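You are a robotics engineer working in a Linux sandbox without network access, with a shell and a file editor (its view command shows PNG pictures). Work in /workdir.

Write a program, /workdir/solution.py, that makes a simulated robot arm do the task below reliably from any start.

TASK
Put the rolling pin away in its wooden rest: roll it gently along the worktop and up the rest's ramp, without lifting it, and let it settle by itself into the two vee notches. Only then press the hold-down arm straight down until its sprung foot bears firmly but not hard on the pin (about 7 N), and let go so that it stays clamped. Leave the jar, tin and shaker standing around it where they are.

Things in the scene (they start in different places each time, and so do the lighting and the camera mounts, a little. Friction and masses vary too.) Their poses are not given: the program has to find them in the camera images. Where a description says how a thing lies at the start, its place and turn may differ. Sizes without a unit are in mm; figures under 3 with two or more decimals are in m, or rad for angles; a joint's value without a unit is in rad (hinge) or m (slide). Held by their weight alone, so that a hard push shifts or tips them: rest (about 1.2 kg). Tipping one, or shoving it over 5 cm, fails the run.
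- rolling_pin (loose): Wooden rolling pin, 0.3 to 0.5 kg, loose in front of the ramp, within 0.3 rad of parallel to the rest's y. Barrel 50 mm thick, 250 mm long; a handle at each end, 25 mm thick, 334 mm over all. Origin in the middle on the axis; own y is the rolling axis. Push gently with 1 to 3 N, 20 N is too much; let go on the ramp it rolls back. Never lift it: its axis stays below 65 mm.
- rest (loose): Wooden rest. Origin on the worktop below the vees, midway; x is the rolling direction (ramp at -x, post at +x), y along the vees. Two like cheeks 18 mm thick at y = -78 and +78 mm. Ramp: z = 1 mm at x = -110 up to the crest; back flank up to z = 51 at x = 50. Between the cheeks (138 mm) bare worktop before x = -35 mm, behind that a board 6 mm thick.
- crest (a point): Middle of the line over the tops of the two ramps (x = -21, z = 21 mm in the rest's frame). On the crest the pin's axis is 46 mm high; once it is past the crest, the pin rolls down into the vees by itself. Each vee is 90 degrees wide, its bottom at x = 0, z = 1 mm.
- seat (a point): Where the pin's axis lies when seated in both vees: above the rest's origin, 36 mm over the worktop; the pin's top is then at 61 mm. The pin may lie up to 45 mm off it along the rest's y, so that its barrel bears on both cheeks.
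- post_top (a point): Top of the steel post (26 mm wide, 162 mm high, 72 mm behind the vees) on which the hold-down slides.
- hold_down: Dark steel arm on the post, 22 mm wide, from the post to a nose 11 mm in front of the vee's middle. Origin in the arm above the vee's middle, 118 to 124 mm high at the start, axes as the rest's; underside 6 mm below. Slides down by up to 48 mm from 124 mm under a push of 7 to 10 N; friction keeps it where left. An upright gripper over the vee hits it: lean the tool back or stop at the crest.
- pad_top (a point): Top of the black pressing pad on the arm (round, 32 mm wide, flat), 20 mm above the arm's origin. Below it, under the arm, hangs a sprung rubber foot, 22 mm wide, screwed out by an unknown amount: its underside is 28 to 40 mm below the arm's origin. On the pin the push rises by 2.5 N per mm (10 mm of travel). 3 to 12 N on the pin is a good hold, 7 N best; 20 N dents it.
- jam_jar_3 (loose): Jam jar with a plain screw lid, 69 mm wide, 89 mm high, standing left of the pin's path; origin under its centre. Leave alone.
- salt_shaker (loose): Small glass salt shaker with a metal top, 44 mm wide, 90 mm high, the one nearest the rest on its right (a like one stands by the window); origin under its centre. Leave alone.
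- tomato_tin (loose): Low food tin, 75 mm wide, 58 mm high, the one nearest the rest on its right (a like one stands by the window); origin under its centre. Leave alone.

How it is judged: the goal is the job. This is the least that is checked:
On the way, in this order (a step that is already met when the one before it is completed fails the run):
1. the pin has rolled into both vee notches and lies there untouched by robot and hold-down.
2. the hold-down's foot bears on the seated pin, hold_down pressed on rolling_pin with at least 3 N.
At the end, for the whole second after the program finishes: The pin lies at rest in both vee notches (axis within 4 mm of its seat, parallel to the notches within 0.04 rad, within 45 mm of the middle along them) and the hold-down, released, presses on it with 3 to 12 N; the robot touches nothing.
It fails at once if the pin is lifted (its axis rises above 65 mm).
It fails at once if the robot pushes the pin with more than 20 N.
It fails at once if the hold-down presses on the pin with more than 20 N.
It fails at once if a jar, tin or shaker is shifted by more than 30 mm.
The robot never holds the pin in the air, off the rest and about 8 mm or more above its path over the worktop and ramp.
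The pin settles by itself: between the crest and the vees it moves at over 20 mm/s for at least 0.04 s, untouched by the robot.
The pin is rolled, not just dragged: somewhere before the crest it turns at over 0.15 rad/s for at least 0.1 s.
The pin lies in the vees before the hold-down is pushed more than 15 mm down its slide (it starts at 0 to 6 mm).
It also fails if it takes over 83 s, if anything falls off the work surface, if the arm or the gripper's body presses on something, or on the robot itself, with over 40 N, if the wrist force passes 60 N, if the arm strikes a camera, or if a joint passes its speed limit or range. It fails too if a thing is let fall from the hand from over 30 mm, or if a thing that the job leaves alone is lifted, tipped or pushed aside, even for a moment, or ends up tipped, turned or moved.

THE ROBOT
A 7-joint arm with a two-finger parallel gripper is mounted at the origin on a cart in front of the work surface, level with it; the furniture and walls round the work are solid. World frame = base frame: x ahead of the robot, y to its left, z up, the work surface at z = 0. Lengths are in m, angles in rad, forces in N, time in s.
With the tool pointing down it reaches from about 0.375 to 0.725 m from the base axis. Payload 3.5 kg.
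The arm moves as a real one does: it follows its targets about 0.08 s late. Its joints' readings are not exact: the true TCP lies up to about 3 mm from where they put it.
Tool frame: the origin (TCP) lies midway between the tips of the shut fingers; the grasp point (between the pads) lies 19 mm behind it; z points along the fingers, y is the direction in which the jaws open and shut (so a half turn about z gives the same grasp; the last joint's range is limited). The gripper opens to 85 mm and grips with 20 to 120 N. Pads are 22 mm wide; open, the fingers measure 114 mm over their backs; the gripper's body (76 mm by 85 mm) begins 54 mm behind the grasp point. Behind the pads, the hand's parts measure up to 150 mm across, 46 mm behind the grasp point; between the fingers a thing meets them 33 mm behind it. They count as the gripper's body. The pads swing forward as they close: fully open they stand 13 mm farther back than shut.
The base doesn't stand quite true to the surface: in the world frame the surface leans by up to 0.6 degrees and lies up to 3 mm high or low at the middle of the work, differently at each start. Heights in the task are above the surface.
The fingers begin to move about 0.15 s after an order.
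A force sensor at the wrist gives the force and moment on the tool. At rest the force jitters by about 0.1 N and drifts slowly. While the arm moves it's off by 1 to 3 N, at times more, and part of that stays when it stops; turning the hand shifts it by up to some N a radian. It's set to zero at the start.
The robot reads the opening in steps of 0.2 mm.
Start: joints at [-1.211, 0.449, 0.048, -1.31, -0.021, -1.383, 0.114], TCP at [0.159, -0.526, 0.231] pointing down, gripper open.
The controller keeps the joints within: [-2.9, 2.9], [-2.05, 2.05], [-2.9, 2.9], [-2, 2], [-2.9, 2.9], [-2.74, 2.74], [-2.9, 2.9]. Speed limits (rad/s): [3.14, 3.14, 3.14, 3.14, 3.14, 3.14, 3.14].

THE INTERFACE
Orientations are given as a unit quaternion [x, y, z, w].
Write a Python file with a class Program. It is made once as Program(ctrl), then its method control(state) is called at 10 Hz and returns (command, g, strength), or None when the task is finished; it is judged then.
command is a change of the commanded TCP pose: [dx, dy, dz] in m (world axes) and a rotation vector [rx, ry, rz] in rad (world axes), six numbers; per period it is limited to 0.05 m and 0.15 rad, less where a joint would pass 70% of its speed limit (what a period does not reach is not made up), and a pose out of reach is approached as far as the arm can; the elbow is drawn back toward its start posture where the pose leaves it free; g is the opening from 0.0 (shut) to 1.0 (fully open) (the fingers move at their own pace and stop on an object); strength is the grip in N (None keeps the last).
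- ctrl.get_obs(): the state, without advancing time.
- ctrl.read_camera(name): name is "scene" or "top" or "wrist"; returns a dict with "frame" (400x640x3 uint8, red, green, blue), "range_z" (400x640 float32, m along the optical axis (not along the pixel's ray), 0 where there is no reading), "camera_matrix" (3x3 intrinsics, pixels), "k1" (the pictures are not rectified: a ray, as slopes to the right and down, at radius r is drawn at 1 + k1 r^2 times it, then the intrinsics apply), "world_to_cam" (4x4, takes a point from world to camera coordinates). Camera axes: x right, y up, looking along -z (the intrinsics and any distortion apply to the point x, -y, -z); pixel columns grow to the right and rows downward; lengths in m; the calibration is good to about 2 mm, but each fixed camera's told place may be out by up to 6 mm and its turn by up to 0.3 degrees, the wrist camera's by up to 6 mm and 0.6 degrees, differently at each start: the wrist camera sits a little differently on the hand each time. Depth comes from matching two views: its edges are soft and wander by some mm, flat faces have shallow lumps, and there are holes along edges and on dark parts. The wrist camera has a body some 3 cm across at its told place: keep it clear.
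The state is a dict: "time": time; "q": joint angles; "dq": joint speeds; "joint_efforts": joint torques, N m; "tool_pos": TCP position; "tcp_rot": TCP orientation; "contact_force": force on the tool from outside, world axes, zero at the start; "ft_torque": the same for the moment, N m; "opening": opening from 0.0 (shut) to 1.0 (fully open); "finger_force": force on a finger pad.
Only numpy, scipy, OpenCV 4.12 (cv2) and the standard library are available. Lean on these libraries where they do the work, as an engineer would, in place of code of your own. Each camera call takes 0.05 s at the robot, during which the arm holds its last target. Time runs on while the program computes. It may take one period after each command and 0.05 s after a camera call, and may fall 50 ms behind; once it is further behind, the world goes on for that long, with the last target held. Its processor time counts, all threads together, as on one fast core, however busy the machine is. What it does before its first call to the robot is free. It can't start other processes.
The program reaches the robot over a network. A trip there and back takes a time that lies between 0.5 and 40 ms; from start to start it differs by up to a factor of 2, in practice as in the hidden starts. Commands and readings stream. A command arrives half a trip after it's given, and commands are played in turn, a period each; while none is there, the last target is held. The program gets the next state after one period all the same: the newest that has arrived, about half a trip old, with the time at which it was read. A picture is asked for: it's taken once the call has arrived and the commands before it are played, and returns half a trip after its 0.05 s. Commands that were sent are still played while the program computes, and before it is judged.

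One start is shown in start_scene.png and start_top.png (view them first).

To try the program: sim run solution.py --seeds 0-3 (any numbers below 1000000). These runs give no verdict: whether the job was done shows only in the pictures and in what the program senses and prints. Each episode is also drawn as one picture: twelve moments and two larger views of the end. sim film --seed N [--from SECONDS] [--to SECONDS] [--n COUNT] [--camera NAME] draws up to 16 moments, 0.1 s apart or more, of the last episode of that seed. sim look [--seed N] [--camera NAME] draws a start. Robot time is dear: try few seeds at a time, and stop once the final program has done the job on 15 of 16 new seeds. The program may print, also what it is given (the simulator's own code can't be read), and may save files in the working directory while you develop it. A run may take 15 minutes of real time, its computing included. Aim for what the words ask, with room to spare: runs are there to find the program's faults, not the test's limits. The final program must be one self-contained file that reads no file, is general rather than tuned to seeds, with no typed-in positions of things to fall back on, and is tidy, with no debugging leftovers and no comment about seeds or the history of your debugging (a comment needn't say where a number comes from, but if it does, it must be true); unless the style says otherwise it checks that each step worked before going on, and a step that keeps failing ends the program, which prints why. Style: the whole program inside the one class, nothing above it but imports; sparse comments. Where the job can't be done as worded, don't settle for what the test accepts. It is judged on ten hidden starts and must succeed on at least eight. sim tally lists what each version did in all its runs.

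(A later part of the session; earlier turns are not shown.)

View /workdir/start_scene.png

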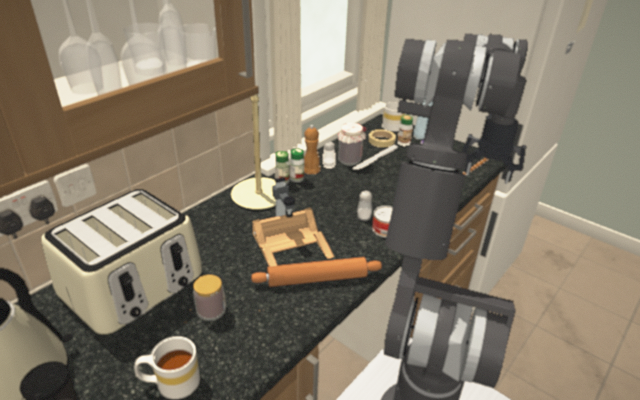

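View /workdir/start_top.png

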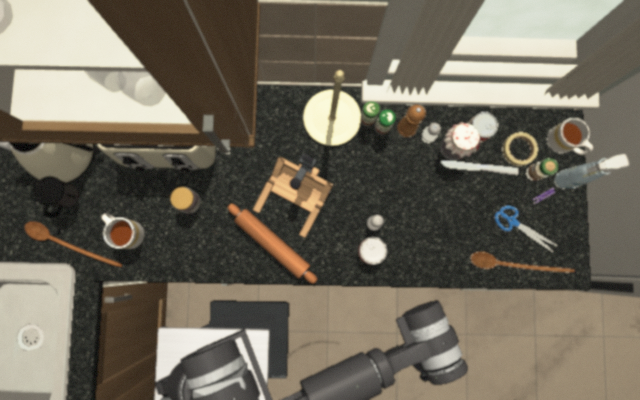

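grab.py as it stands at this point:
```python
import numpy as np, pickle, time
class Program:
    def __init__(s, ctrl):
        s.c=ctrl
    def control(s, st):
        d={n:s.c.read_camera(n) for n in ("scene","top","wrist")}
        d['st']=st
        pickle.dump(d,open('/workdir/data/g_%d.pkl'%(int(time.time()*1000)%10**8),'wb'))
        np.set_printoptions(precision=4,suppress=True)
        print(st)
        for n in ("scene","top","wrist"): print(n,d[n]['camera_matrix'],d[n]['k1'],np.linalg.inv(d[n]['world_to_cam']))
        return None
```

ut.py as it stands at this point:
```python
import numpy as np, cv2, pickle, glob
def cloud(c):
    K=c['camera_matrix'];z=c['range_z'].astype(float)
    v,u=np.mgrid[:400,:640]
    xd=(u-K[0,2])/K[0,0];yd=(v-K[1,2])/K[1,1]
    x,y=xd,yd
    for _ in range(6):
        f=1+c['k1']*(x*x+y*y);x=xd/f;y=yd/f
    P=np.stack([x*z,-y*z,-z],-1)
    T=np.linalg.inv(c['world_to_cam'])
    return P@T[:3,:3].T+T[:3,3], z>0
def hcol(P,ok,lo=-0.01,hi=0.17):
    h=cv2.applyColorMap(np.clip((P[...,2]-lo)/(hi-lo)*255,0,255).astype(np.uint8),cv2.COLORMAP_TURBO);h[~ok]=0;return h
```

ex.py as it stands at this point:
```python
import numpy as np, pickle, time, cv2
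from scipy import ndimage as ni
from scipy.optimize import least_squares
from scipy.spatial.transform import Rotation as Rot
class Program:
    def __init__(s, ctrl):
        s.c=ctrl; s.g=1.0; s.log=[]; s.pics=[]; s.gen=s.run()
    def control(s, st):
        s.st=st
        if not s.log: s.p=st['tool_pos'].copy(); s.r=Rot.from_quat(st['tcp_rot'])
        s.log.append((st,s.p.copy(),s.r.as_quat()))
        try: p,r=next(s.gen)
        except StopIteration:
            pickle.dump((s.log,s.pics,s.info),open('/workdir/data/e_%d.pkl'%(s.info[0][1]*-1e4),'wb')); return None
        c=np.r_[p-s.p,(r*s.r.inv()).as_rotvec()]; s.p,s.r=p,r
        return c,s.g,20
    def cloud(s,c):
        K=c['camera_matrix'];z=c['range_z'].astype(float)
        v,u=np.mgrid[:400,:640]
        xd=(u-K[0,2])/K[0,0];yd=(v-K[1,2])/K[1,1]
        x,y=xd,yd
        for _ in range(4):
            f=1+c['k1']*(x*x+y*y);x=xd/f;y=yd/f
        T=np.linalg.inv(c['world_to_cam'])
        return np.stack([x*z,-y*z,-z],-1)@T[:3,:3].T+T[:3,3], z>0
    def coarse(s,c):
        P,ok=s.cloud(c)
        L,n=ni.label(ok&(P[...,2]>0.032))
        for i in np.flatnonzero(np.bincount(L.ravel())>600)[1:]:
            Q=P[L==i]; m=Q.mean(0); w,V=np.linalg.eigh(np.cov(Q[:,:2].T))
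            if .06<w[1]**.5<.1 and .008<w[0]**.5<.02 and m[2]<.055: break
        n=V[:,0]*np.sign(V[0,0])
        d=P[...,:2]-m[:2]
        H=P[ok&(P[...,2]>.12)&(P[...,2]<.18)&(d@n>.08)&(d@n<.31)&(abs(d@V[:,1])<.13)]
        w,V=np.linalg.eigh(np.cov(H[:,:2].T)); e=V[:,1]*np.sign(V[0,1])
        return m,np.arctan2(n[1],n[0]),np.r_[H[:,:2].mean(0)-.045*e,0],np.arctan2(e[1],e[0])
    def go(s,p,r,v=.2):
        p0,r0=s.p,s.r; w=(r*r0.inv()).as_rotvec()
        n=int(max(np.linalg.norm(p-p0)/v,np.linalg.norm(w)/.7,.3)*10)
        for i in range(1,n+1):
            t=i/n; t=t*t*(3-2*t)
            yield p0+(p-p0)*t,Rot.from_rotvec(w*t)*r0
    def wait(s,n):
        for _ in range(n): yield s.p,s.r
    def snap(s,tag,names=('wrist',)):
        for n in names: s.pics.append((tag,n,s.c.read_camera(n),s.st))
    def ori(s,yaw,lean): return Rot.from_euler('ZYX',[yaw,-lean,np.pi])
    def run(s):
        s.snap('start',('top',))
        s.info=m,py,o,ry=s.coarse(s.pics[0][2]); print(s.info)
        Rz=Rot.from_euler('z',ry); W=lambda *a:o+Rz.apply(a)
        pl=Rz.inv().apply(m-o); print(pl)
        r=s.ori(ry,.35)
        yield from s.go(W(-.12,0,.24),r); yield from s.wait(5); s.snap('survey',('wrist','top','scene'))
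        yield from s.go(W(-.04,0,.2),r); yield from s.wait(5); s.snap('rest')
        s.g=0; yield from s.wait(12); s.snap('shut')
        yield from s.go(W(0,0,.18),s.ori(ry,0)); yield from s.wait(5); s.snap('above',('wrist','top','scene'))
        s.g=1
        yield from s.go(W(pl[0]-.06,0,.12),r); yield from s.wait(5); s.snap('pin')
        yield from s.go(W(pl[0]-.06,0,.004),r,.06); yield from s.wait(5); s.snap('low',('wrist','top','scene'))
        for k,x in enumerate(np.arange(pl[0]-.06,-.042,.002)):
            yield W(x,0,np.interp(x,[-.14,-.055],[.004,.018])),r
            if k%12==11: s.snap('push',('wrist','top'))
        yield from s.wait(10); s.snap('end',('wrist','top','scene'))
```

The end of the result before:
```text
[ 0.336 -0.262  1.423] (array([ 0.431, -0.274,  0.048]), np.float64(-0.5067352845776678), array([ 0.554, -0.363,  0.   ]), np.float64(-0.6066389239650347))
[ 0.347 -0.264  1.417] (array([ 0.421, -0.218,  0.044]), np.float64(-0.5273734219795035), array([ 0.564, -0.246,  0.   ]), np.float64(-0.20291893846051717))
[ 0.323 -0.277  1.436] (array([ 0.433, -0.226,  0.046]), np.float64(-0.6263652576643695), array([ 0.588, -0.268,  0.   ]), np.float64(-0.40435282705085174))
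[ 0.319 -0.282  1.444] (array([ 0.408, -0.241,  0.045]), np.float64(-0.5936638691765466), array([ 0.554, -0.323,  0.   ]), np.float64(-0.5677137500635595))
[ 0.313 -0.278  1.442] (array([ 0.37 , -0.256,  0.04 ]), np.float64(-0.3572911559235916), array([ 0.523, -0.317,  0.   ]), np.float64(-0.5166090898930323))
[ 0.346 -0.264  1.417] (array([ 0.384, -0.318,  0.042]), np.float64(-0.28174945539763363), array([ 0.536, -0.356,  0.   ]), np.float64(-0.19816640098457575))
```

```bash
cd /workdir; time sim run ex.py --seeds 1; ls pics data
```

```text
seed 1: stopped at 5.40 s: the arm or the gripper's body pressed on something with over 40 N (arm wrist1 on wall_glazed_c1) (5.4 s)
  peaks (forces smoothed over 0.04 s; joint_speed as a share of its limit): {'wrist_N': 12.01, 'joint_speed': 0.46}
  printed:
    (array([ 0.42204346, -0.21692267,  0.04404671]), np.float64(-0.5274280251459631), array([ 0.56409345, -0.24706911,  0.        ]), np.float64(-0.19957423188392348))
    [-0.14520705  0.00138637  0.04404671]
seed 1 drawn, picture: /workdir/pics/film_7_1.png
1 run
data:
g_13961881.pkl
g_13961935.pkl
g_13961983.pkl
g_13963535.pkl
g_13969211.pkl
g_13969418.pkl

pics:
film_7_1.png
scene.png
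top.png
w.png

real	0m18.141s
user	0m0.026s
sys	0m0.011s
```

View /workdir/pics/film_7_1.png

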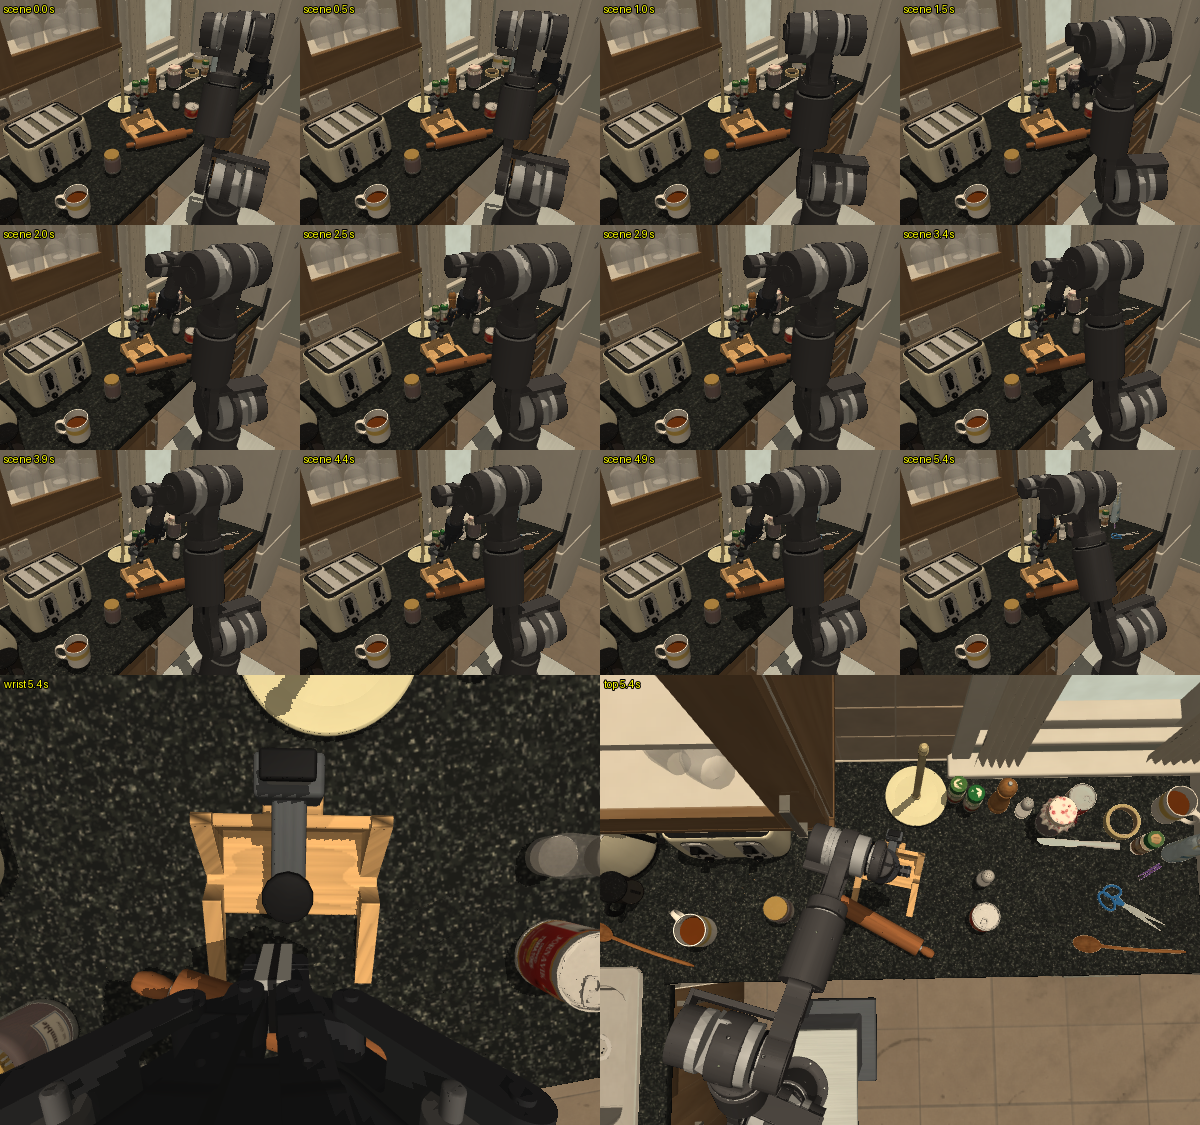

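```bash
cd /workdir; sed -i 's/W(0,0,.18),s.ori(ry,0)/W(0,0,.17),s.ori(0.2,.5)/' ex.py; sim run ex.py --seeds 1; rm -f data/g_*; sed -i '/print/d' grab.py; sim run grab.py --seeds 6-25 | tail -1; ls pics data; python3 - <<'E'
import ex,pickle,glob,numpy as np
from ut import *
np.set_printoptions(precision=3,suppress=True)
for f in sorted(glob.glob('data/g_*')):
    d=pickle.load(open(f,'rb'));m,py,o,ry=ex.Program(None).coarse(d['top'])
    P,ok=cloud(d['top']);Q=P[ok&(P[...,2]>.4)&(P[...,2]<.7)&(P[...,0]>.45)&(P[...,0]<.7)&(P[...,1]>-.4)]
    print(m,o,np.array([py,ry,py-ry]),ex.Rot.from_euler('z',-ry).apply(m-o)[:2],np.percentile(Q,.3,axis=0))
E
```

```text
seed 1: ran (21.99 s)
  peaks (forces smoothed over 0.04 s; joint_speed as a share of its limit): {'wrist_N': 3.28, 'joint_speed': 0.69}
  printed:
    (array([ 0.42204346, -0.21692267,  0.04404671]), np.float64(-0.5274280251459631), array([ 0.56409345, -0.24706911,  0.        ]), np.float64(-0.19957423188392348))
    [-0.14520705  0.00138637  0.04404671]
seed 1 drawn, picture: /workdir/pics/film_8_1.png
1 run
20 run
data:
e_2169.pkl
g_15322492.pkl
g_15322617.pkl
g_15322892.pkl
g_15325197.pkl
g_15330635.pkl
g_15330980.pkl
g_15330986.pkl
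g_15334515.pkl
g_15338371.pkl
g_15340316.pkl
g_15342103.pkl
g_15343316.pkl
g_15347448.pkl
g_15349124.pkl
g_15350353.pkl
g_15351587.pkl
g_15355915.pkl
g_15357547.pkl
g_15358860.pkl
g_15360131.pkl

pics:
film_7_1.png
film_8_1.png
scene.png
top.png
w.png
[ 0.396 -0.317  0.049] [ 0.539 -0.376  0.   ] [-0.708 -0.452 -0.256] [-0.154 -0.01 ] [ 0.554 -0.159  0.435]
[ 0.473 -0.175  0.044] [ 0.61  -0.231  0.   ] [-0.415 -0.31  -0.105] [-0.148  0.011] [ 0.562 -0.154  0.435]
[ 0.392 -0.248  0.046] [ 0.532 -0.343  0.   ] [-0.623 -0.572 -0.051] [-0.169  0.004] [ 0.548 -0.161  0.439]
[ 0.36  -0.312  0.048] [ 0.512 -0.352  0.   ] [-0.4   -0.25  -0.151] [-0.157  0.001] [ 0.553 -0.159  0.434]
[ 0.417 -0.166  0.048] [ 0.54  -0.254  0.   ] [-0.441 -0.633  0.192] [-0.152 -0.002] [ 0.555 -0.162  0.431]
[ 0.386 -0.231  0.046] [ 0.534 -0.309  0.   ] [-0.622 -0.605 -0.017] [-0.166 -0.02 ] [ 0.543 -0.156  0.428]
[ 0.412 -0.193  0.046] [ 0.549 -0.256  0.   ] [-0.479 -0.511  0.032] [-0.15  -0.012] [ 0.547 -0.153  0.435]
[ 0.382 -0.197  0.048] [ 0.526 -0.253  0.   ] [-0.388 -0.487  0.1  ] [-0.153 -0.018] [ 0.557 -0.157  0.439]
[ 0.388 -0.24   0.049] [ 0.528 -0.283  0.   ] [-0.323 -0.236 -0.087] [-0.146  0.008] [ 0.547 -0.148  0.432]
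[ 0.421 -0.203  0.046] [ 0.546 -0.276  0.   ] [-0.437 -0.494  0.058] [-0.144  0.005] [ 0.551 -0.158  0.433]
[ 0.378 -0.195  0.045] [ 0.53  -0.262  0.   ] [-0.576 -0.38  -0.196] [-0.166  0.006] [ 0.552 -0.16   0.437]
[ 0.406 -0.155  0.044] [ 0.546 -0.232  0.   ] [-0.763 -0.412 -0.351] [-0.159  0.014] [ 0.546 -0.16   0.434]
[ 0.411 -0.101  0.046] [ 0.535 -0.188  0.   ] [-0.828 -0.569 -0.259] [-0.151  0.006] [ 0.549 -0.156  0.433]
[ 0.422 -0.207  0.039] [ 0.545 -0.293  0.   ] [-0.489 -0.559  0.07 ] [-0.149  0.008] [ 0.551 -0.153  0.438]
[ 0.431 -0.192  0.049] [ 0.579 -0.272  0.   ] [-0.507 -0.421 -0.086] [-0.168  0.013] [ 0.547 -0.158  0.434]
[ 0.387 -0.227  0.051] [ 0.533 -0.295  0.   ] [-0.596 -0.626  0.03 ] [-0.158 -0.03 ] [ 0.561 -0.151  0.437]
[ 0.429 -0.216  0.047] [ 0.565 -0.276  0.   ] [-0.407 -0.374 -0.033] [-0.149  0.006] [ 0.553 -0.159  0.436]
[ 0.393 -0.282  0.045] [ 0.54  -0.356  0.   ] [-0.661 -0.565 -0.097] [-0.163 -0.015] [ 0.55  -0.159  0.433]
[ 0.366 -0.311  0.043] [ 0.504 -0.356  0.   ] [-0.349 -0.34  -0.009] [-0.145 -0.003] [ 0.544 -0.156  0.437]
[ 0.42  -0.269  0.044] [ 0.543 -0.338  0.   ] [-0.67  -0.475 -0.196] [-0.141  0.006] [ 0.552 -0.156  0.434]
```

```bash
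cd /workdir; cat > v3.py <<'E'
from ut import *
from scipy.spatial.transform import Rotation as Rot
np.set_printoptions(precision=2,suppress=True,linewidth=200)
log,pics,info=pickle.load(open('data/e_2169.pkl','rb'))
m,py,o,ry=info;Ri=Rot.from_euler('z',-ry)
for st,p,q in log[::3]:
    print('%.1f'%st['time'],Ri.apply(p-o)*1e3,Ri.apply(st['tool_pos']-p)*1e3,(Rot.from_quat(st['tcp_rot'])*Rot.from_quat(q).inv()).as_rotvec(),Ri.apply(st['contact_force']),st['q'])
W=[(t,c) for t,n,c,_ in pics if n=='wrist']
cv2.imwrite('pics/w.png',np.vstack([np.hstack([c['frame'][...,::-1],hcol(*cloud(c))]) for t,c in W[:5]]))
F=[c['frame'][...,::-1] for t,c in W[5:]];F+= [F[0]*0]*(-len(F)%3)
cv2.imwrite('pics/w2.png',np.vstack([np.hstack(F[i:i+3]) for i in range(0,len(F),3)]))
E
python3 v3.py
```

View /workdir/pics/w.png

View /workdir/pics/w2.png

```text
0.0 [-340.28 -353.46  230.91] [0. 0. 0.] [0. 0. 0.] [0. 0. 0.] [-1.21  0.45  0.05 -1.31 -0.02 -1.38  0.11]
0.4 [-326.9  -331.98  231.46] [ -8.06 -11.27   0.77] [ 0.    0.01 -0.03] [-1.12 -0.89 -0.02] [-1.2   0.42  0.05 -1.35 -0.02 -1.36  0.1 ]
0.7 [-292.7  -277.11  232.87] [-13.5  -17.92   0.7 ] [ 0.01  0.02 -0.05] [ 0.06 -0.11 -0.92] [-1.12  0.33  0.07 -1.47  0.   -1.29  0.04]
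1.0 [-246.61 -203.15  234.77] [-15.72 -22.23   0.77] [ 0.01  0.02 -0.07] [ 1.57 -0.   -1.11] [-1.02  0.21  0.1  -1.62  0.03 -1.18 -0.03]
1.3 [-197.54 -124.42  236.8 ] [-15.56 -22.26   0.79] [ 0.01  0.02 -0.06] [-0.21  1.36 -0.32] [-0.89  0.12  0.15 -1.74  0.05 -1.08 -0.11]
1.6 [-154.42  -55.23  238.58] [-12.68 -17.07   0.85] [ 0.01  0.02 -0.05] [-0.56  0.64  0.23] [-0.76  0.06  0.2  -1.81  0.06 -1.   -0.16]
1.9 [-126.17   -9.9   239.75] [-7.84 -8.82  0.92] [ 0.    0.01 -0.03] [-0.08  1.37  2.74] [-0.65  0.05  0.23 -1.83  0.06 -0.93 -0.2 ]
2.2 [-120.    0.  240.] [-1.86  0.51  0.65] [-0.  0.  0.] [ 0.21  0.72 -0.25] [-0.6   0.06  0.22 -1.84  0.06 -0.91 -0.22]
2.5 [-120.    0.  240.] [-1.75 -1.01  0.03] [-0.01  0.   -0.  ] [-0.15  0.6   0.  ] [-0.57  0.06  0.18 -1.83  0.06 -0.91 -0.22]
3.0 [-80.   0. 220.] [-23.85  -4.7   12.07] [-0.   -0.   -0.01] [-2.8  -0.58  0.93] [-0.54  0.11  0.16 -1.8   0.05 -0.89 -0.2 ]
3.3 [-40.   0. 200.] [-2.48  0.86 -0.26] [-0.  0. -0.] [ 1.49  1.69 -1.13] [-0.5   0.27  0.17 -1.7   0.   -0.83 -0.15]
3.6 [-40.   0. 200.] [-1.08 -1.17  0.75] [-0.01 -0.   -0.  ] [ 0.01  0.58 -0.09] [-0.48  0.28  0.15 -1.69  0.01 -0.83 -0.15]
3.9 [-40.   0. 200.] [-1.04 -1.81  0.56] [-0.01 -0.   -0.  ] [-0.29  0.75 -0.18] [-0.47  0.28  0.13 -1.68  0.02 -0.83 -0.16]
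4.2 [-40.   0. 200.] [-1.07 -0.88  0.41] [-0.  0. -0.] [ 0.08  0.38 -0.09] [-0.45  0.28  0.11 -1.68  0.02 -0.83 -0.16]
4.5 [-40.   0. 200.] [-1.11 -0.61  0.38] [-0.  0. -0.] [-0.17  0.61 -0.19] [-0.44  0.29  0.1  -1.67  0.03 -0.83 -0.17]
4.8 [-40.   0. 200.] [-1.11 -0.61  0.39] [-0.  0. -0.] [-0.18  0.55 -0.07] [-0.43  0.29  0.08 -1.67  0.03 -0.84 -0.17]
5.2 [-29.63   0.   192.22] [-6.29  2.52  5.33] [-0.    0.02 -0.05] [-0.65  0.86  0.66] [-0.44  0.3   0.08 -1.67  0.07 -0.82 -0.26]
5.5 [ -2.96   0.   172.22] [-8.32  1.49  4.6 ] [-0.    0.03 -0.06] [-0.13 -0.18  0.16] [-0.6   0.35  0.18 -1.66  0.25 -0.76 -0.7 ]
5.8 [  0.   0. 170.] [-2.22 -2.48  0.07] [-0.01  0.   -0.  ] [-0.15  0.09  0.09] [-0.66  0.38  0.22 -1.64  0.32 -0.75 -0.86]
6.1 [  0.   0. 170.] [-0.71 -0.25  0.56] [-0. -0. -0.] [-0.42  0.59  0.28] [-0.65  0.38  0.21 -1.64  0.33 -0.75 -0.87]
6.6 [-44.32   0.   159.2 ] [18.43  0.04  3.95] [-0.   -0.01  0.04] [ 0.21  0.51 -0.69] [-0.62  0.34  0.16 -1.71  0.33 -0.72 -0.83]
6.9 [-132.97    0.    137.6 ] [25.58  0.4   6.21] [-0.   -0.02  0.05] [ 0.25  0.26 -0.77] [-0.52  0.22  0.05 -1.93  0.3  -0.64 -0.67]
7.2 [-199.46   -0.    121.4 ] [26.99  2.16  4.9 ] [ 0.   -0.02  0.05] [-1.01  1.17 -0.85] [-0.05  0.24 -0.47 -2.    0.42 -0.61 -0.66]
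7.5 [-205.21    0.    120.  ] [14.21  2.86  2.38] [ 0.   -0.01  0.03] [0.07 0.42 0.59] [ 0.16  0.3  -0.71 -2.    0.54 -0.63 -0.72]
7.8 [-205.21    0.    120.  ] [13.    1.32  1.94] [ 0.   -0.01  0.03] [0.04 0.43 0.67] [ 0.16  0.3  -0.71 -2.    0.54 -0.63 -0.72]
8.2 [-205.21    0.    112.24] [12.2   0.6   5.07] [ 0.   -0.01  0.03] [0.39 0.31 0.27] [ 0.16  0.32 -0.73 -2.    0.57 -0.63 -0.75]
8.5 [-205.21    0.     92.6 ] [12.32  0.7   7.88] [ 0.   -0.01  0.03] [ 0.25  0.52 -0.17] [ 0.17  0.39 -0.77 -2.    0.7  -0.62 -0.88]
8.8 [-205.21    0.     66.57] [13.05  0.7   9.37] [-0.   -0.01  0.03] [0.58 0.55 0.18] [ 0.17  0.49 -0.82 -2.    0.9  -0.62 -1.06]
9.1 [-205.21    0.     39.63] [13.19  1.11  9.06] [-0.   -0.01  0.03] [0.16 0.43 0.04] [ 0.17  0.62 -0.88 -2.    1.12 -0.66 -1.26]
9.4 [-205.21    0.     17.26] [13.11  0.67  7.21] [-0.   -0.01  0.03] [ 0.09 -0.19  0.23] [ 0.17  0.74 -0.94 -2.    1.31 -0.72 -1.42]
9.7 [-205.21    0.      4.93] [12.43 -1.59  3.81] [-0.   -0.01  0.02] [ 0.22  0.07 -0.02] [ 0.17  0.83 -0.99 -2.    1.43 -0.78 -1.52]
10.0 [-205.21    0.      4.  ] [13.13  0.06  1.84] [-0.   -0.01  0.03] [-0.25  0.27 -0.12] [ 0.17  0.85 -1.   -2.    1.45 -0.8  -1.54]
10.3 [-205.21    0.      4.  ] [13.25  0.61  1.87] [-0.   -0.01  0.03] [0.19 0.31 0.13] [ 0.17  0.85 -1.   -2.    1.45 -0.8  -1.54]
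10.8 [-201.21   -0.      4.  ] [8.66 0.92 0.92] [ 0.   -0.01  0.02] [-0.16  0.44 -0.  ] [ 0.17  0.86 -1.   -2.    1.45 -0.8  -1.53]
11.1 [-195.21   -0.      4.  ] [7.87 0.39 1.01] [ 0.   -0.01  0.02] [-0.67  0.53  0.52] [ 0.18  0.86 -1.   -1.99  1.45 -0.8  -1.51]
11.4 [-189.21    0.      4.  ] [8.67 0.16 1.21] [ 0.   -0.    0.03] [-0.72  0.74  1.05] [ 0.18  0.87 -1.   -1.97  1.44 -0.81 -1.49]
11.7 [-183.21    0.      4.  ] [10.03 -0.74  1.4 ] [-0.   -0.01  0.02] [-1.64 -0.53  0.3 ] [ 0.18  0.88 -1.   -1.95  1.44 -0.8  -1.48]
12.1 [-177.21    0.      4.  ] [10.39  0.56  1.44] [-0.   -0.01  0.03] [-1.23 -0.05  0.06] [ 0.18  0.89 -0.99 -1.94  1.43 -0.81 -1.46]
12.4 [-171.21    0.      4.  ] [10.42  0.66  1.44] [ 0.   -0.01  0.03] [-1.54 -0.37  1.09] [ 0.18  0.89 -0.99 -1.92  1.43 -0.81 -1.45]
12.7 [-165.21    0.      4.  ] [10.44  0.74  1.45] [ 0.   -0.01  0.03] [-1.47 -0.48  1.42] [ 0.18  0.9  -0.99 -1.91  1.43 -0.82 -1.43]
13.0 [-159.21   -0.      4.  ] [10.45  0.74  1.44] [ 0.   -0.01  0.03] [-1.25 -0.83  1.15] [ 0.18  0.91 -0.99 -1.89  1.42 -0.82 -1.42]
13.4 [-153.21   -0.      4.  ] [10.48  0.78  1.47] [ 0.   -0.01  0.03] [-1.67 -0.66  0.58] [ 0.18  0.92 -0.99 -1.87  1.42 -0.82 -1.4 ]
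13.7 [-147.21   -0.      4.  ] [10.49  0.94  1.43] [ 0.   -0.01  0.03] [-0.86 -0.25  0.87] [ 0.18  0.92 -0.99 -1.86  1.41 -0.82 -1.39]
14.0 [-141.21    0.      4.  ] [10.42  1.27  1.41] [ 0.   -0.01  0.03] [-2.05 -0.49  1.51] [ 0.18  0.93 -0.99 -1.84  1.41 -0.83 -1.37]
14.3 [-135.21   -0.      4.79] [9.77 2.7  0.67] [ 0.01 -0.01  0.03] [-3.44  0.59  1.74] [ 0.18  0.93 -0.98 -1.83  1.39 -0.83 -1.35]
14.8 [-129.21    0.      5.78] [10.03  1.16  0.47] [ 0.   -0.01  0.03] [-2.39  0.93  0.73] [ 0.17  0.93 -0.97 -1.81  1.37 -0.81 -1.33]
15.1 [-123.21    0.      6.77] [10.27  0.54  1.07] [ 0.   -0.01  0.03] [-2.74  0.44  1.47] [ 0.16  0.91 -0.94 -1.8   1.35 -0.8  -1.3 ]
15.4 [-117.21    0.      7.75] [10.41  0.72  1.18] [ 0.   -0.01  0.03] [-2.31  0.01  1.09] [ 0.15  0.9  -0.92 -1.78  1.31 -0.78 -1.27]
15.7 [-111.21    0.      8.74] [10.44  0.8   1.16] [ 0.   -0.01  0.03] [-3.37  0.61  1.05] [ 0.14  0.88 -0.88 -1.77  1.28 -0.75 -1.24]
16.1 [-105.21   -0.      9.73] [10.43  0.79  1.16] [ 0.   -0.01  0.03] [-3.3  -0.28  0.96] [ 0.12  0.86 -0.85 -1.76  1.23 -0.73 -1.2 ]
16.4 [-99.21  -0.    10.72] [10.45  0.8   1.16] [ 0.   -0.01  0.03] [-2.89  0.41  1.03] [ 0.1   0.84 -0.8  -1.75  1.18 -0.7  -1.16]
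16.7 [-93.21  -0.    11.71] [10.39  0.79  1.13] [ 0.   -0.01  0.03] [-3.06  0.47  1.01] [ 0.08  0.82 -0.76 -1.74  1.13 -0.68 -1.12]
17.0 [-87.21   0.    12.7 ] [10.42  0.77  1.13] [ 0.   -0.01  0.03] [-2.83  0.32  1.24] [ 0.06  0.8  -0.71 -1.73  1.07 -0.65 -1.08]
17.4 [-81.21  -0.    13.68] [10.41  0.79  1.13] [ 0.   -0.01  0.03] [-2.94  0.41  1.17] [ 0.04  0.78 -0.66 -1.72  1.01 -0.63 -1.03]
17.7 [-75.21   0.    14.67] [10.43  0.77  1.16] [ 0.   -0.01  0.03] [-3.15  1.3   0.96] [ 0.01  0.76 -0.62 -1.72  0.96 -0.61 -0.98]
18.0 [-69.21   0.    15.66] [10.43  0.81  1.14] [ 0.   -0.01  0.03] [-2.91  0.86  0.85] [-0.01  0.74 -0.57 -1.71  0.9  -0.59 -0.93]
18.3 [-63.21   0.    16.65] [10.75  1.14  1.18] [ 0.   -0.01  0.02] [-2.48  0.64  1.19] [-0.04  0.73 -0.52 -1.7   0.84 -0.57 -0.88]
18.8 [-57.21   0.    17.64] [10.5   0.95  1.15] [ 0.   -0.01  0.03] [-3.42  0.79  1.15] [-0.06  0.72 -0.48 -1.7   0.78 -0.56 -0.84]
19.1 [-51.21  -0.    18.  ] [10.54  0.82  1.49] [ 0.   -0.01  0.03] [-2.11  0.12  0.8 ] [-0.08  0.71 -0.44 -1.69  0.73 -0.55 -0.79]
19.4 [-45.21  -0.    18.  ] [10.92  0.85  1.61] [ 0.   -0.01  0.03] [0.34 0.41 0.06] [-0.11  0.7  -0.4  -1.68  0.68 -0.54 -0.75]
19.7 [-43.21   0.    18.  ] [13.88  0.66  2.44] [-0.   -0.01  0.03] [-0.43  0.01  0.32] [-0.13  0.69 -0.37 -1.68  0.63 -0.53 -0.71]
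20.0 [-43.21   0.    18.  ] [12.62  0.71  1.75] [ 0.   -0.01  0.03] [-0.29  0.31  0.13] [-0.15  0.68 -0.34 -1.69  0.6  -0.51 -0.68]
20.3 [-43.21   0.    18.  ] [12.21  0.77  1.51] [ 0.   -0.01  0.03] [-0.19  0.31 -0.  ] [-0.16  0.67 -0.31 -1.7   0.56 -0.5  -0.66]
```

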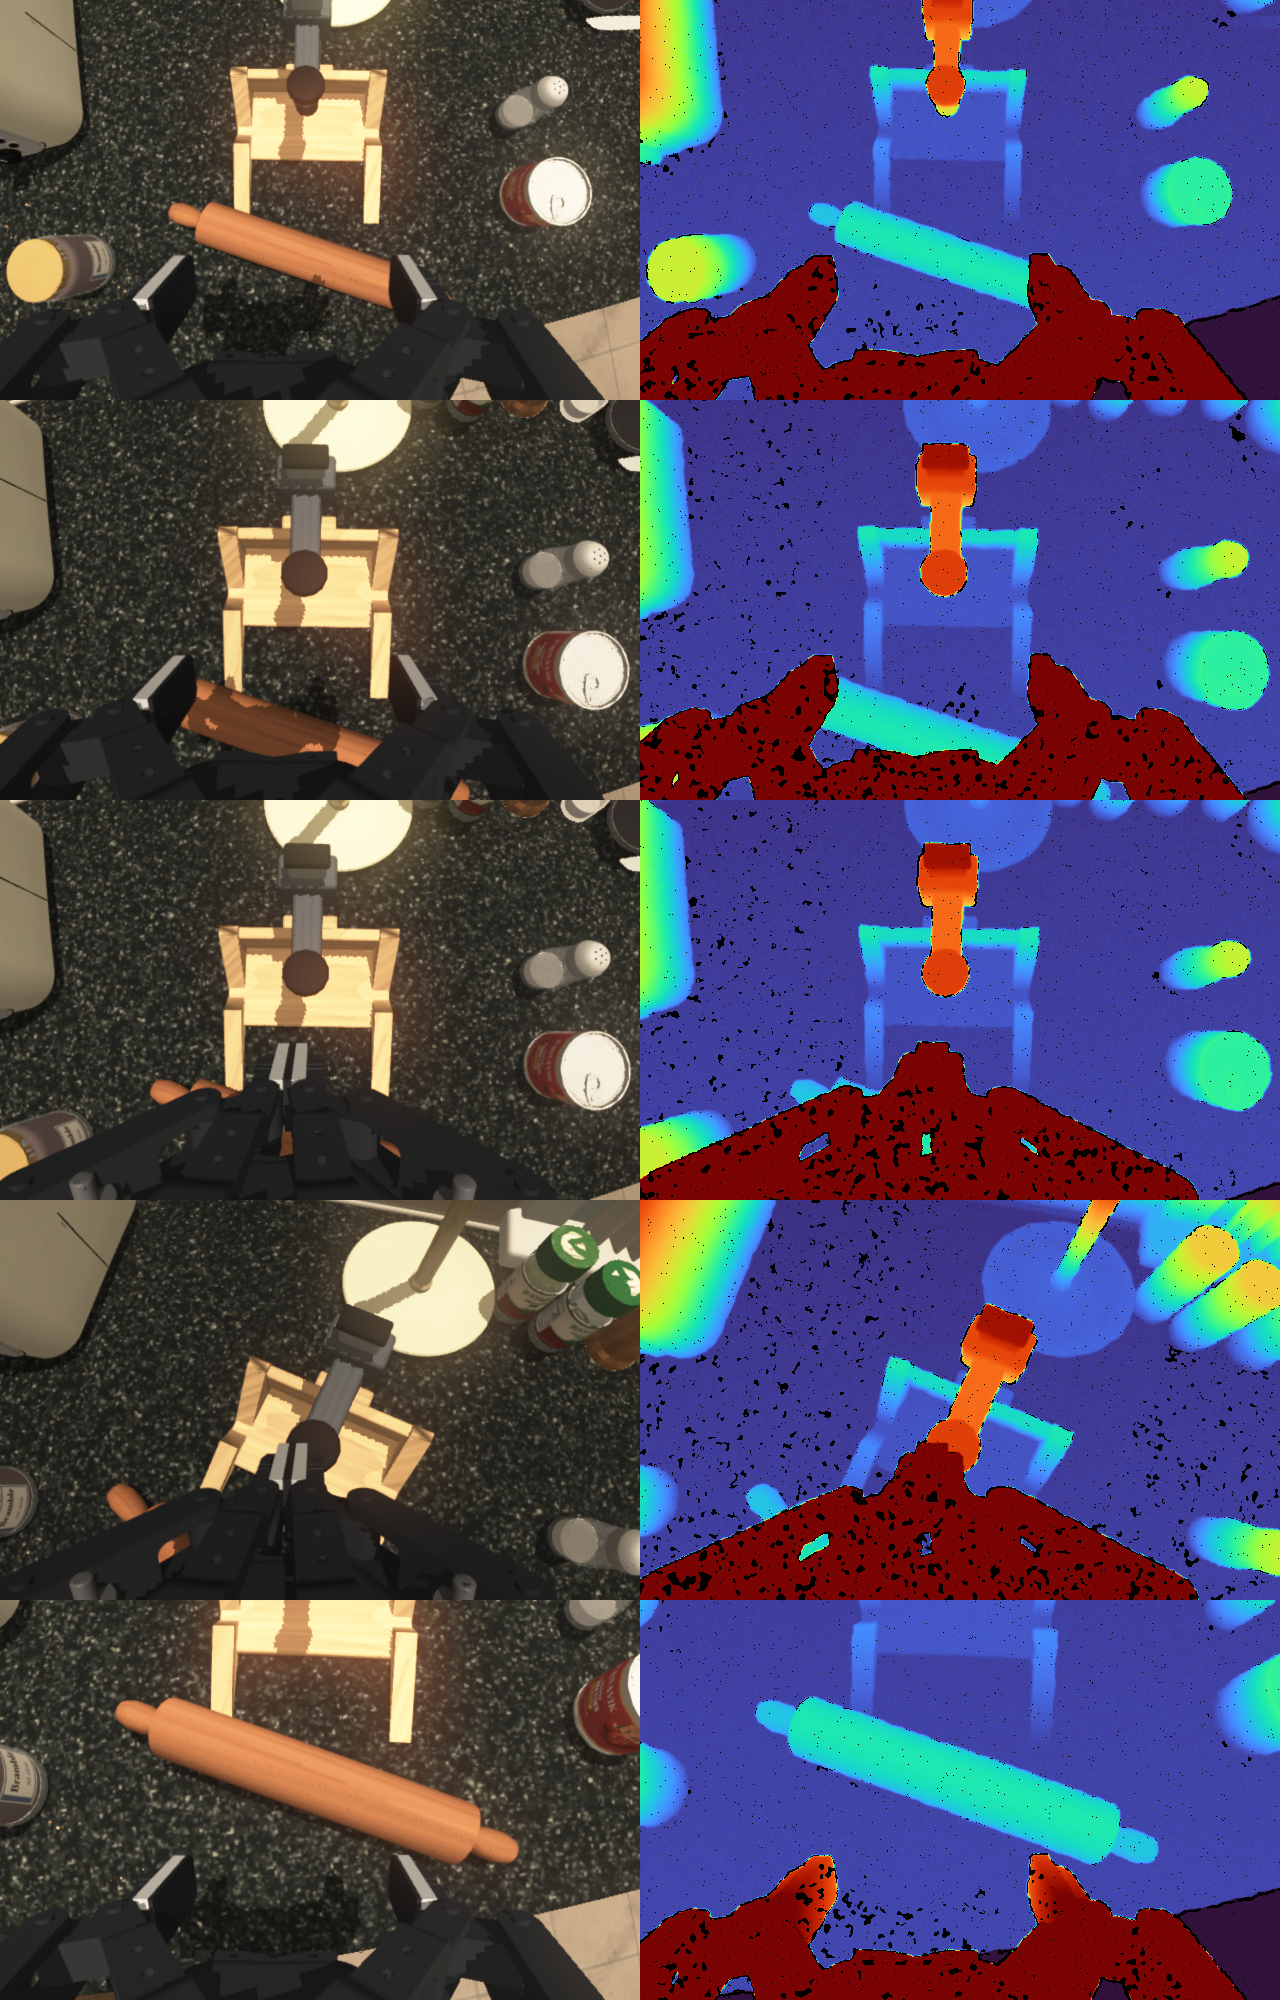

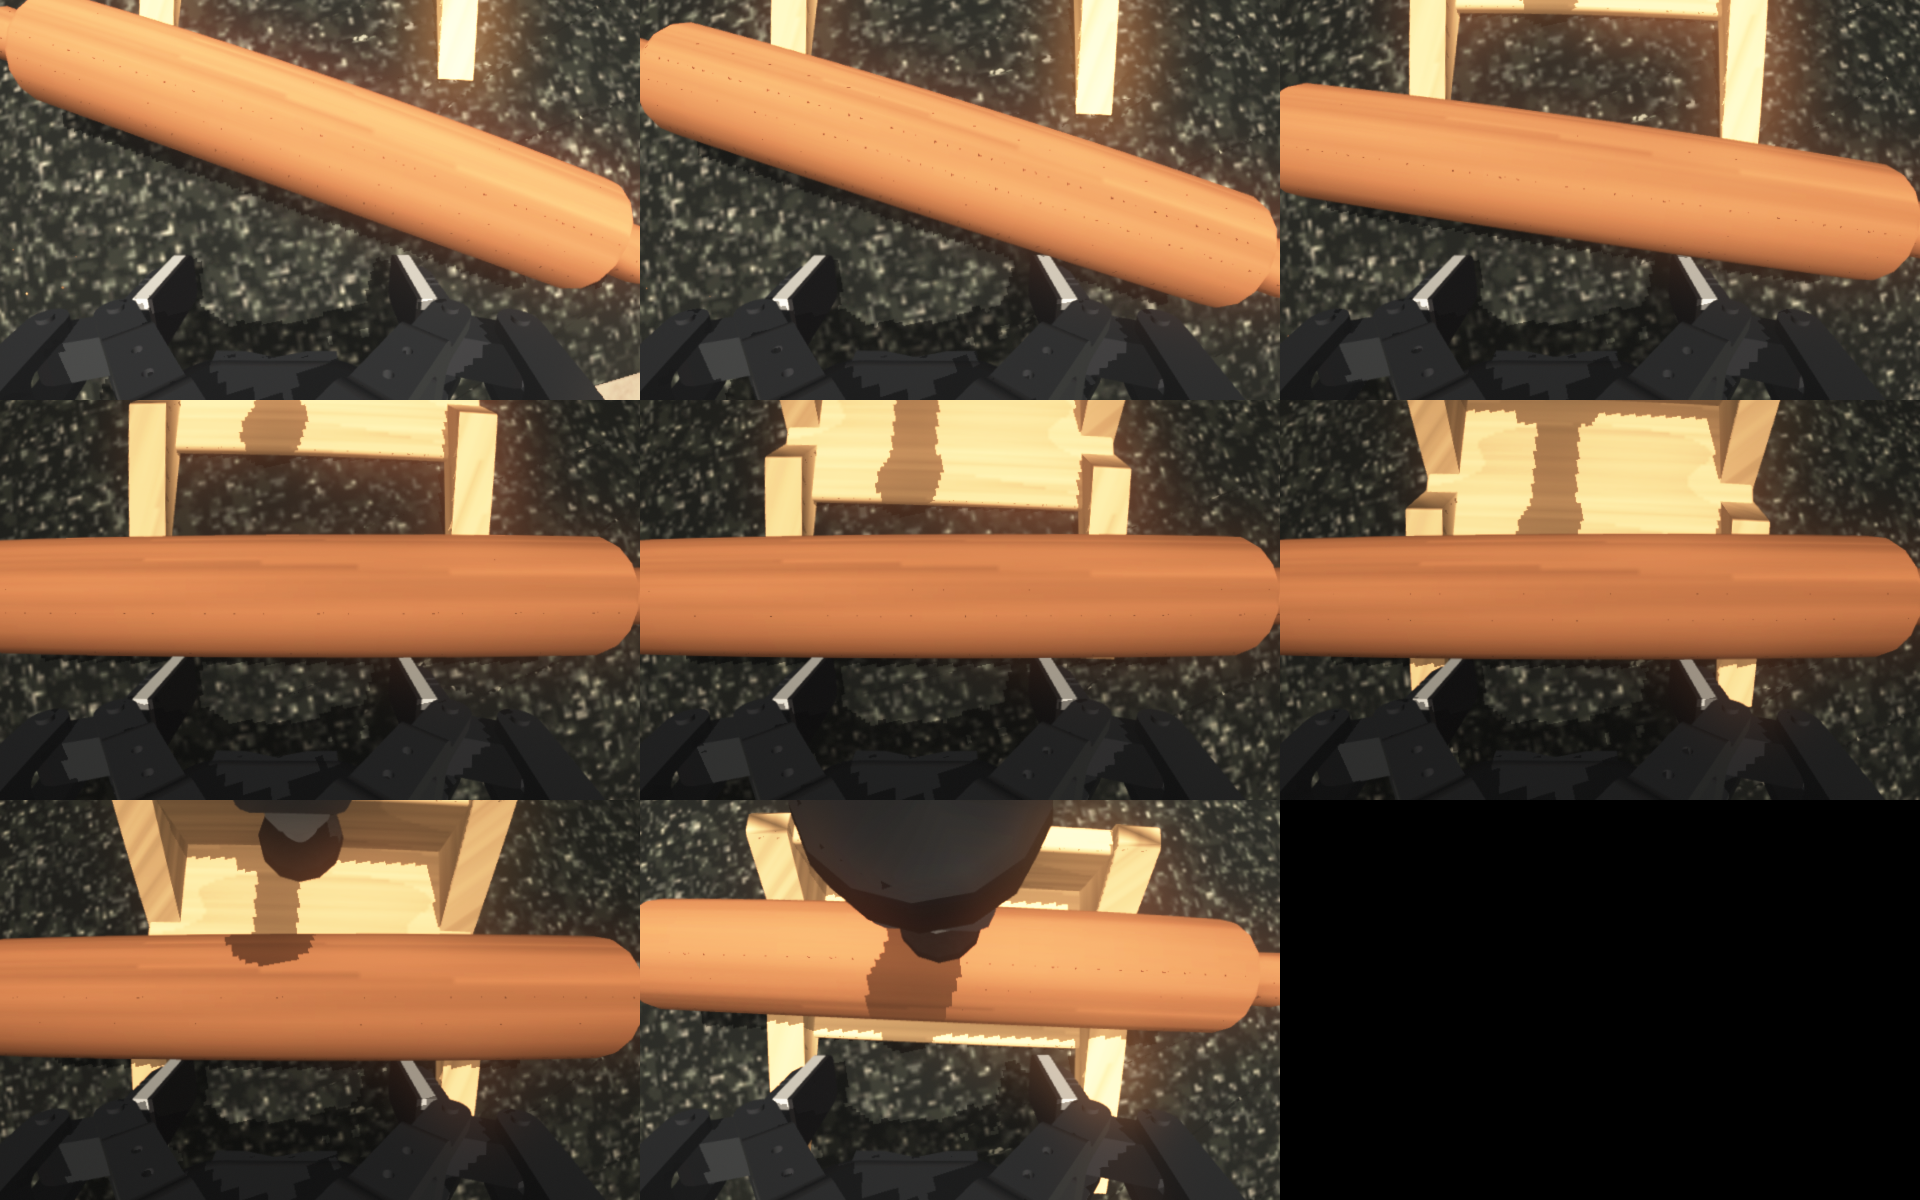

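```bash
cd /workdir; cat > kin.py <<'E'
from ut import *
from scipy.spatial.transform import Rotation as Rot
from scipy.optimize import least_squares
np.set_printoptions(precision=3,suppress=True,linewidth=200)
log,pics,info=pickle.load(open('data/e_2169.pkl','rb'))
Q=np.array([l[0]['q'] for l in log]);T=np.array([l[0]['tool_pos'] for l in log]);RR=Rot.from_quat([l[0]['tcp_rot'] for l in log])
import itertools
def chain(Q,sg):
    R=Rot.identity(len(Q));out=[]
    for i,a in enumerate('zyzyzyz'): R=R*Rot.from_euler(a,(sg[i]*Q[:,i])[:,None]);out.append(R)
    return out
def e(sg):
    d=chain(Q,sg)[-1].inv()*RR;return (d*d[0].inv()).magnitude().max()
sg=min(itertools.product((1,-1),repeat=7),key=e);print(sg,e(sg));C=chain(Q,sg);print((C[-1].inv()*RR)[0].as_rotvec())
A=np.stack([np.tile([0,0,1.],(len(Q),1))]+[C[i].apply([0,0,1]) for i in (1,3,5)]+[C[i].apply([0,1,0]) for i in (1,3,5)],-1).reshape(-1,7)
x=np.linalg.lstsq(A,T.ravel(),rcond=None);print(x[:2])
for t,n,c,st in pics:
    if t=='above' and n!='wrist':
        P,ok=cloud(c);R=Rot.from_quat(st['tcp_rot']);w=st['tool_pos']-R.apply([0,0,x[0][3]]);F=chain(st['q'][None],sg)[4][0]
        L=F.inv().apply(P[ok&(P[...,0]<.54)]-w);L=L[(np.linalg.norm(L,axis=1)<.17)&(np.hypot(L[:,0],L[:,2])<.07)];print(w,np.percentile(L,[.5,99.5],axis=0),np.percentile(np.hypot(L[:,0],L[:,2])[abs(L[:,1])>.08],[50,90]))
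ims=[]
for f in sorted(glob.glob('data/g_*')):
    d=pickle.load(open(f,'rb'));st=d['st'];P,ok=cloud(d['wrist']);R=Rot.from_quat(st['tcp_rot']).inv()
    L=R.apply(P[ok]-st['tool_pos'])*1e3;col=d['wrist']['frame'][ok]
    o=[]
    for s in (1,-1):
        k=(s*L[:,1]>30)&(s*L[:,1]<62)&(L[:,2]>-42)&(L[:,2]<5)&(abs(L[:,0])<25);F=L[k]
        x1=np.percentile(F[:,0],80);o+=[x1,np.median(F[(F[:,0]<x1-5)&(F[:,0]>x1-17),1]),np.percentile(F[:,2],98)]
    print(R.apply(np.linalg.inv(d['wrist']['world_to_cam'])[:3,3]-st['tool_pos'])*1e3,np.round(o,1),round(o[1]-o[4],1))
    if len(ims)<4:
        im=np.zeros((400,1400,3),np.uint8);k=(L[:,2]>-55)&(L[:,2]<8)&(abs(L[:,1])<70)&(abs(L[:,0])<30);F=L[k]
        im[(200-F[:,0]*6).astype(int),(450+F[:,1]*6).astype(int)]=np.clip(col[k].astype(int)+90,0,255)
        im[(200-F[:,0]*6).astype(int),(1300+F[:,2]*6).astype(int)]=np.clip(col[k].astype(int)+90,0,255);ims.append(im)
cv2.imwrite('pics/f.png',np.vstack(ims))
E
python3 kin.py
```

View /workdir/pics/f.png

```text
(1, 1, 1, -1, 1, -1, 1) 5.926090550860757e-16
[-0.    -0.    -3.142]
(array([ 0.248,  0.416,  0.37 ,  0.321,  0.071, -0.068, -0.057]), array([0.]))
[ 0.412 -0.276  0.452] [[-0.035 -0.013 -0.068]
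 [ 0.047  0.123  0.05 ]] [0.032 0.045]
[ 0.412 -0.276  0.452] [[-0.031 -0.01  -0.058]
 [ 0.063  0.124  0.048]] [0.035 0.043]
[  66.612    6.603 -142.288] [ 10.3  45.1 -12.3  10.2 -40.4 -15.1] 85.4
[  66.584    6.677 -142.273] [ 10.3  45.7  -7.2  10.2 -39.9 -13.9] 85.6
[  66.642    6.622 -142.353] [ 10.8  41.5 -12.4  10.1 -43.8 -11.4] 85.3
[  66.615    6.606 -142.317] [  8.9  41.   -8.3   9.3 -44.5  -8.6] 85.4
[  66.604    6.641 -142.344] [  7.2  39.5  -8.    7.  -45.7 -11.3] 85.2
[  66.629    6.631 -142.328] [  5.9  44.8 -11.8   5.7 -40.8  -9.4] 85.5
[  66.618    6.639 -142.353] [ 12.2  42.9 -14.3  12.4 -42.5 -13.2] 85.4
[  66.616    6.643 -142.324] [ 10.1  46.3 -12.9  10.1 -39.3 -13.3] 85.6
[  66.629    6.591 -142.337] [  7.7  44.8 -12.3   7.8 -40.8 -13.2] 85.5
[  66.626    6.646 -142.355] [  7.4  42.3  -9.9   7.6 -43.1 -15.5] 85.4
[  66.613    6.606 -142.294] [ 11.4  38.   -6.4  11.2 -47.6 -15.2] 85.6
[  66.605    6.632 -142.298] [ 13.5  42.3  -9.5  14.2 -43.2  -9. ] 85.5
[  66.624    6.642 -142.33 ] [  6.8  44.3 -16.6   7.3 -41.3 -12.9] 85.6
[  66.61     6.597 -142.31 ] [  8.7  40.1  -7.    9.3 -45.1 -12. ] 85.2
[  66.634    6.619 -142.331] [ 11.   43.5  -9.7  10.7 -41.8 -15.2] 85.3
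[  66.629    6.637 -142.318] [ 12.4  43.3 -10.6  12.1 -42.2  -8.8] 85.4
[  66.609    6.646 -142.351] [  8.6  43.9  -7.6   7.9 -41.4 -11.1] 85.3
[  66.639    6.627 -142.332] [  8.9  43.7 -12.6   9.4 -41.7 -15. ] 85.3
[  66.621    6.612 -142.311] [ 15.2  38.9 -12.   14.4 -46.8 -11.5] 85.7
[  66.618    6.633 -142.36 ] [  7.9  39.6  -8.    7.5 -45.8  -9.7] 85.3
```

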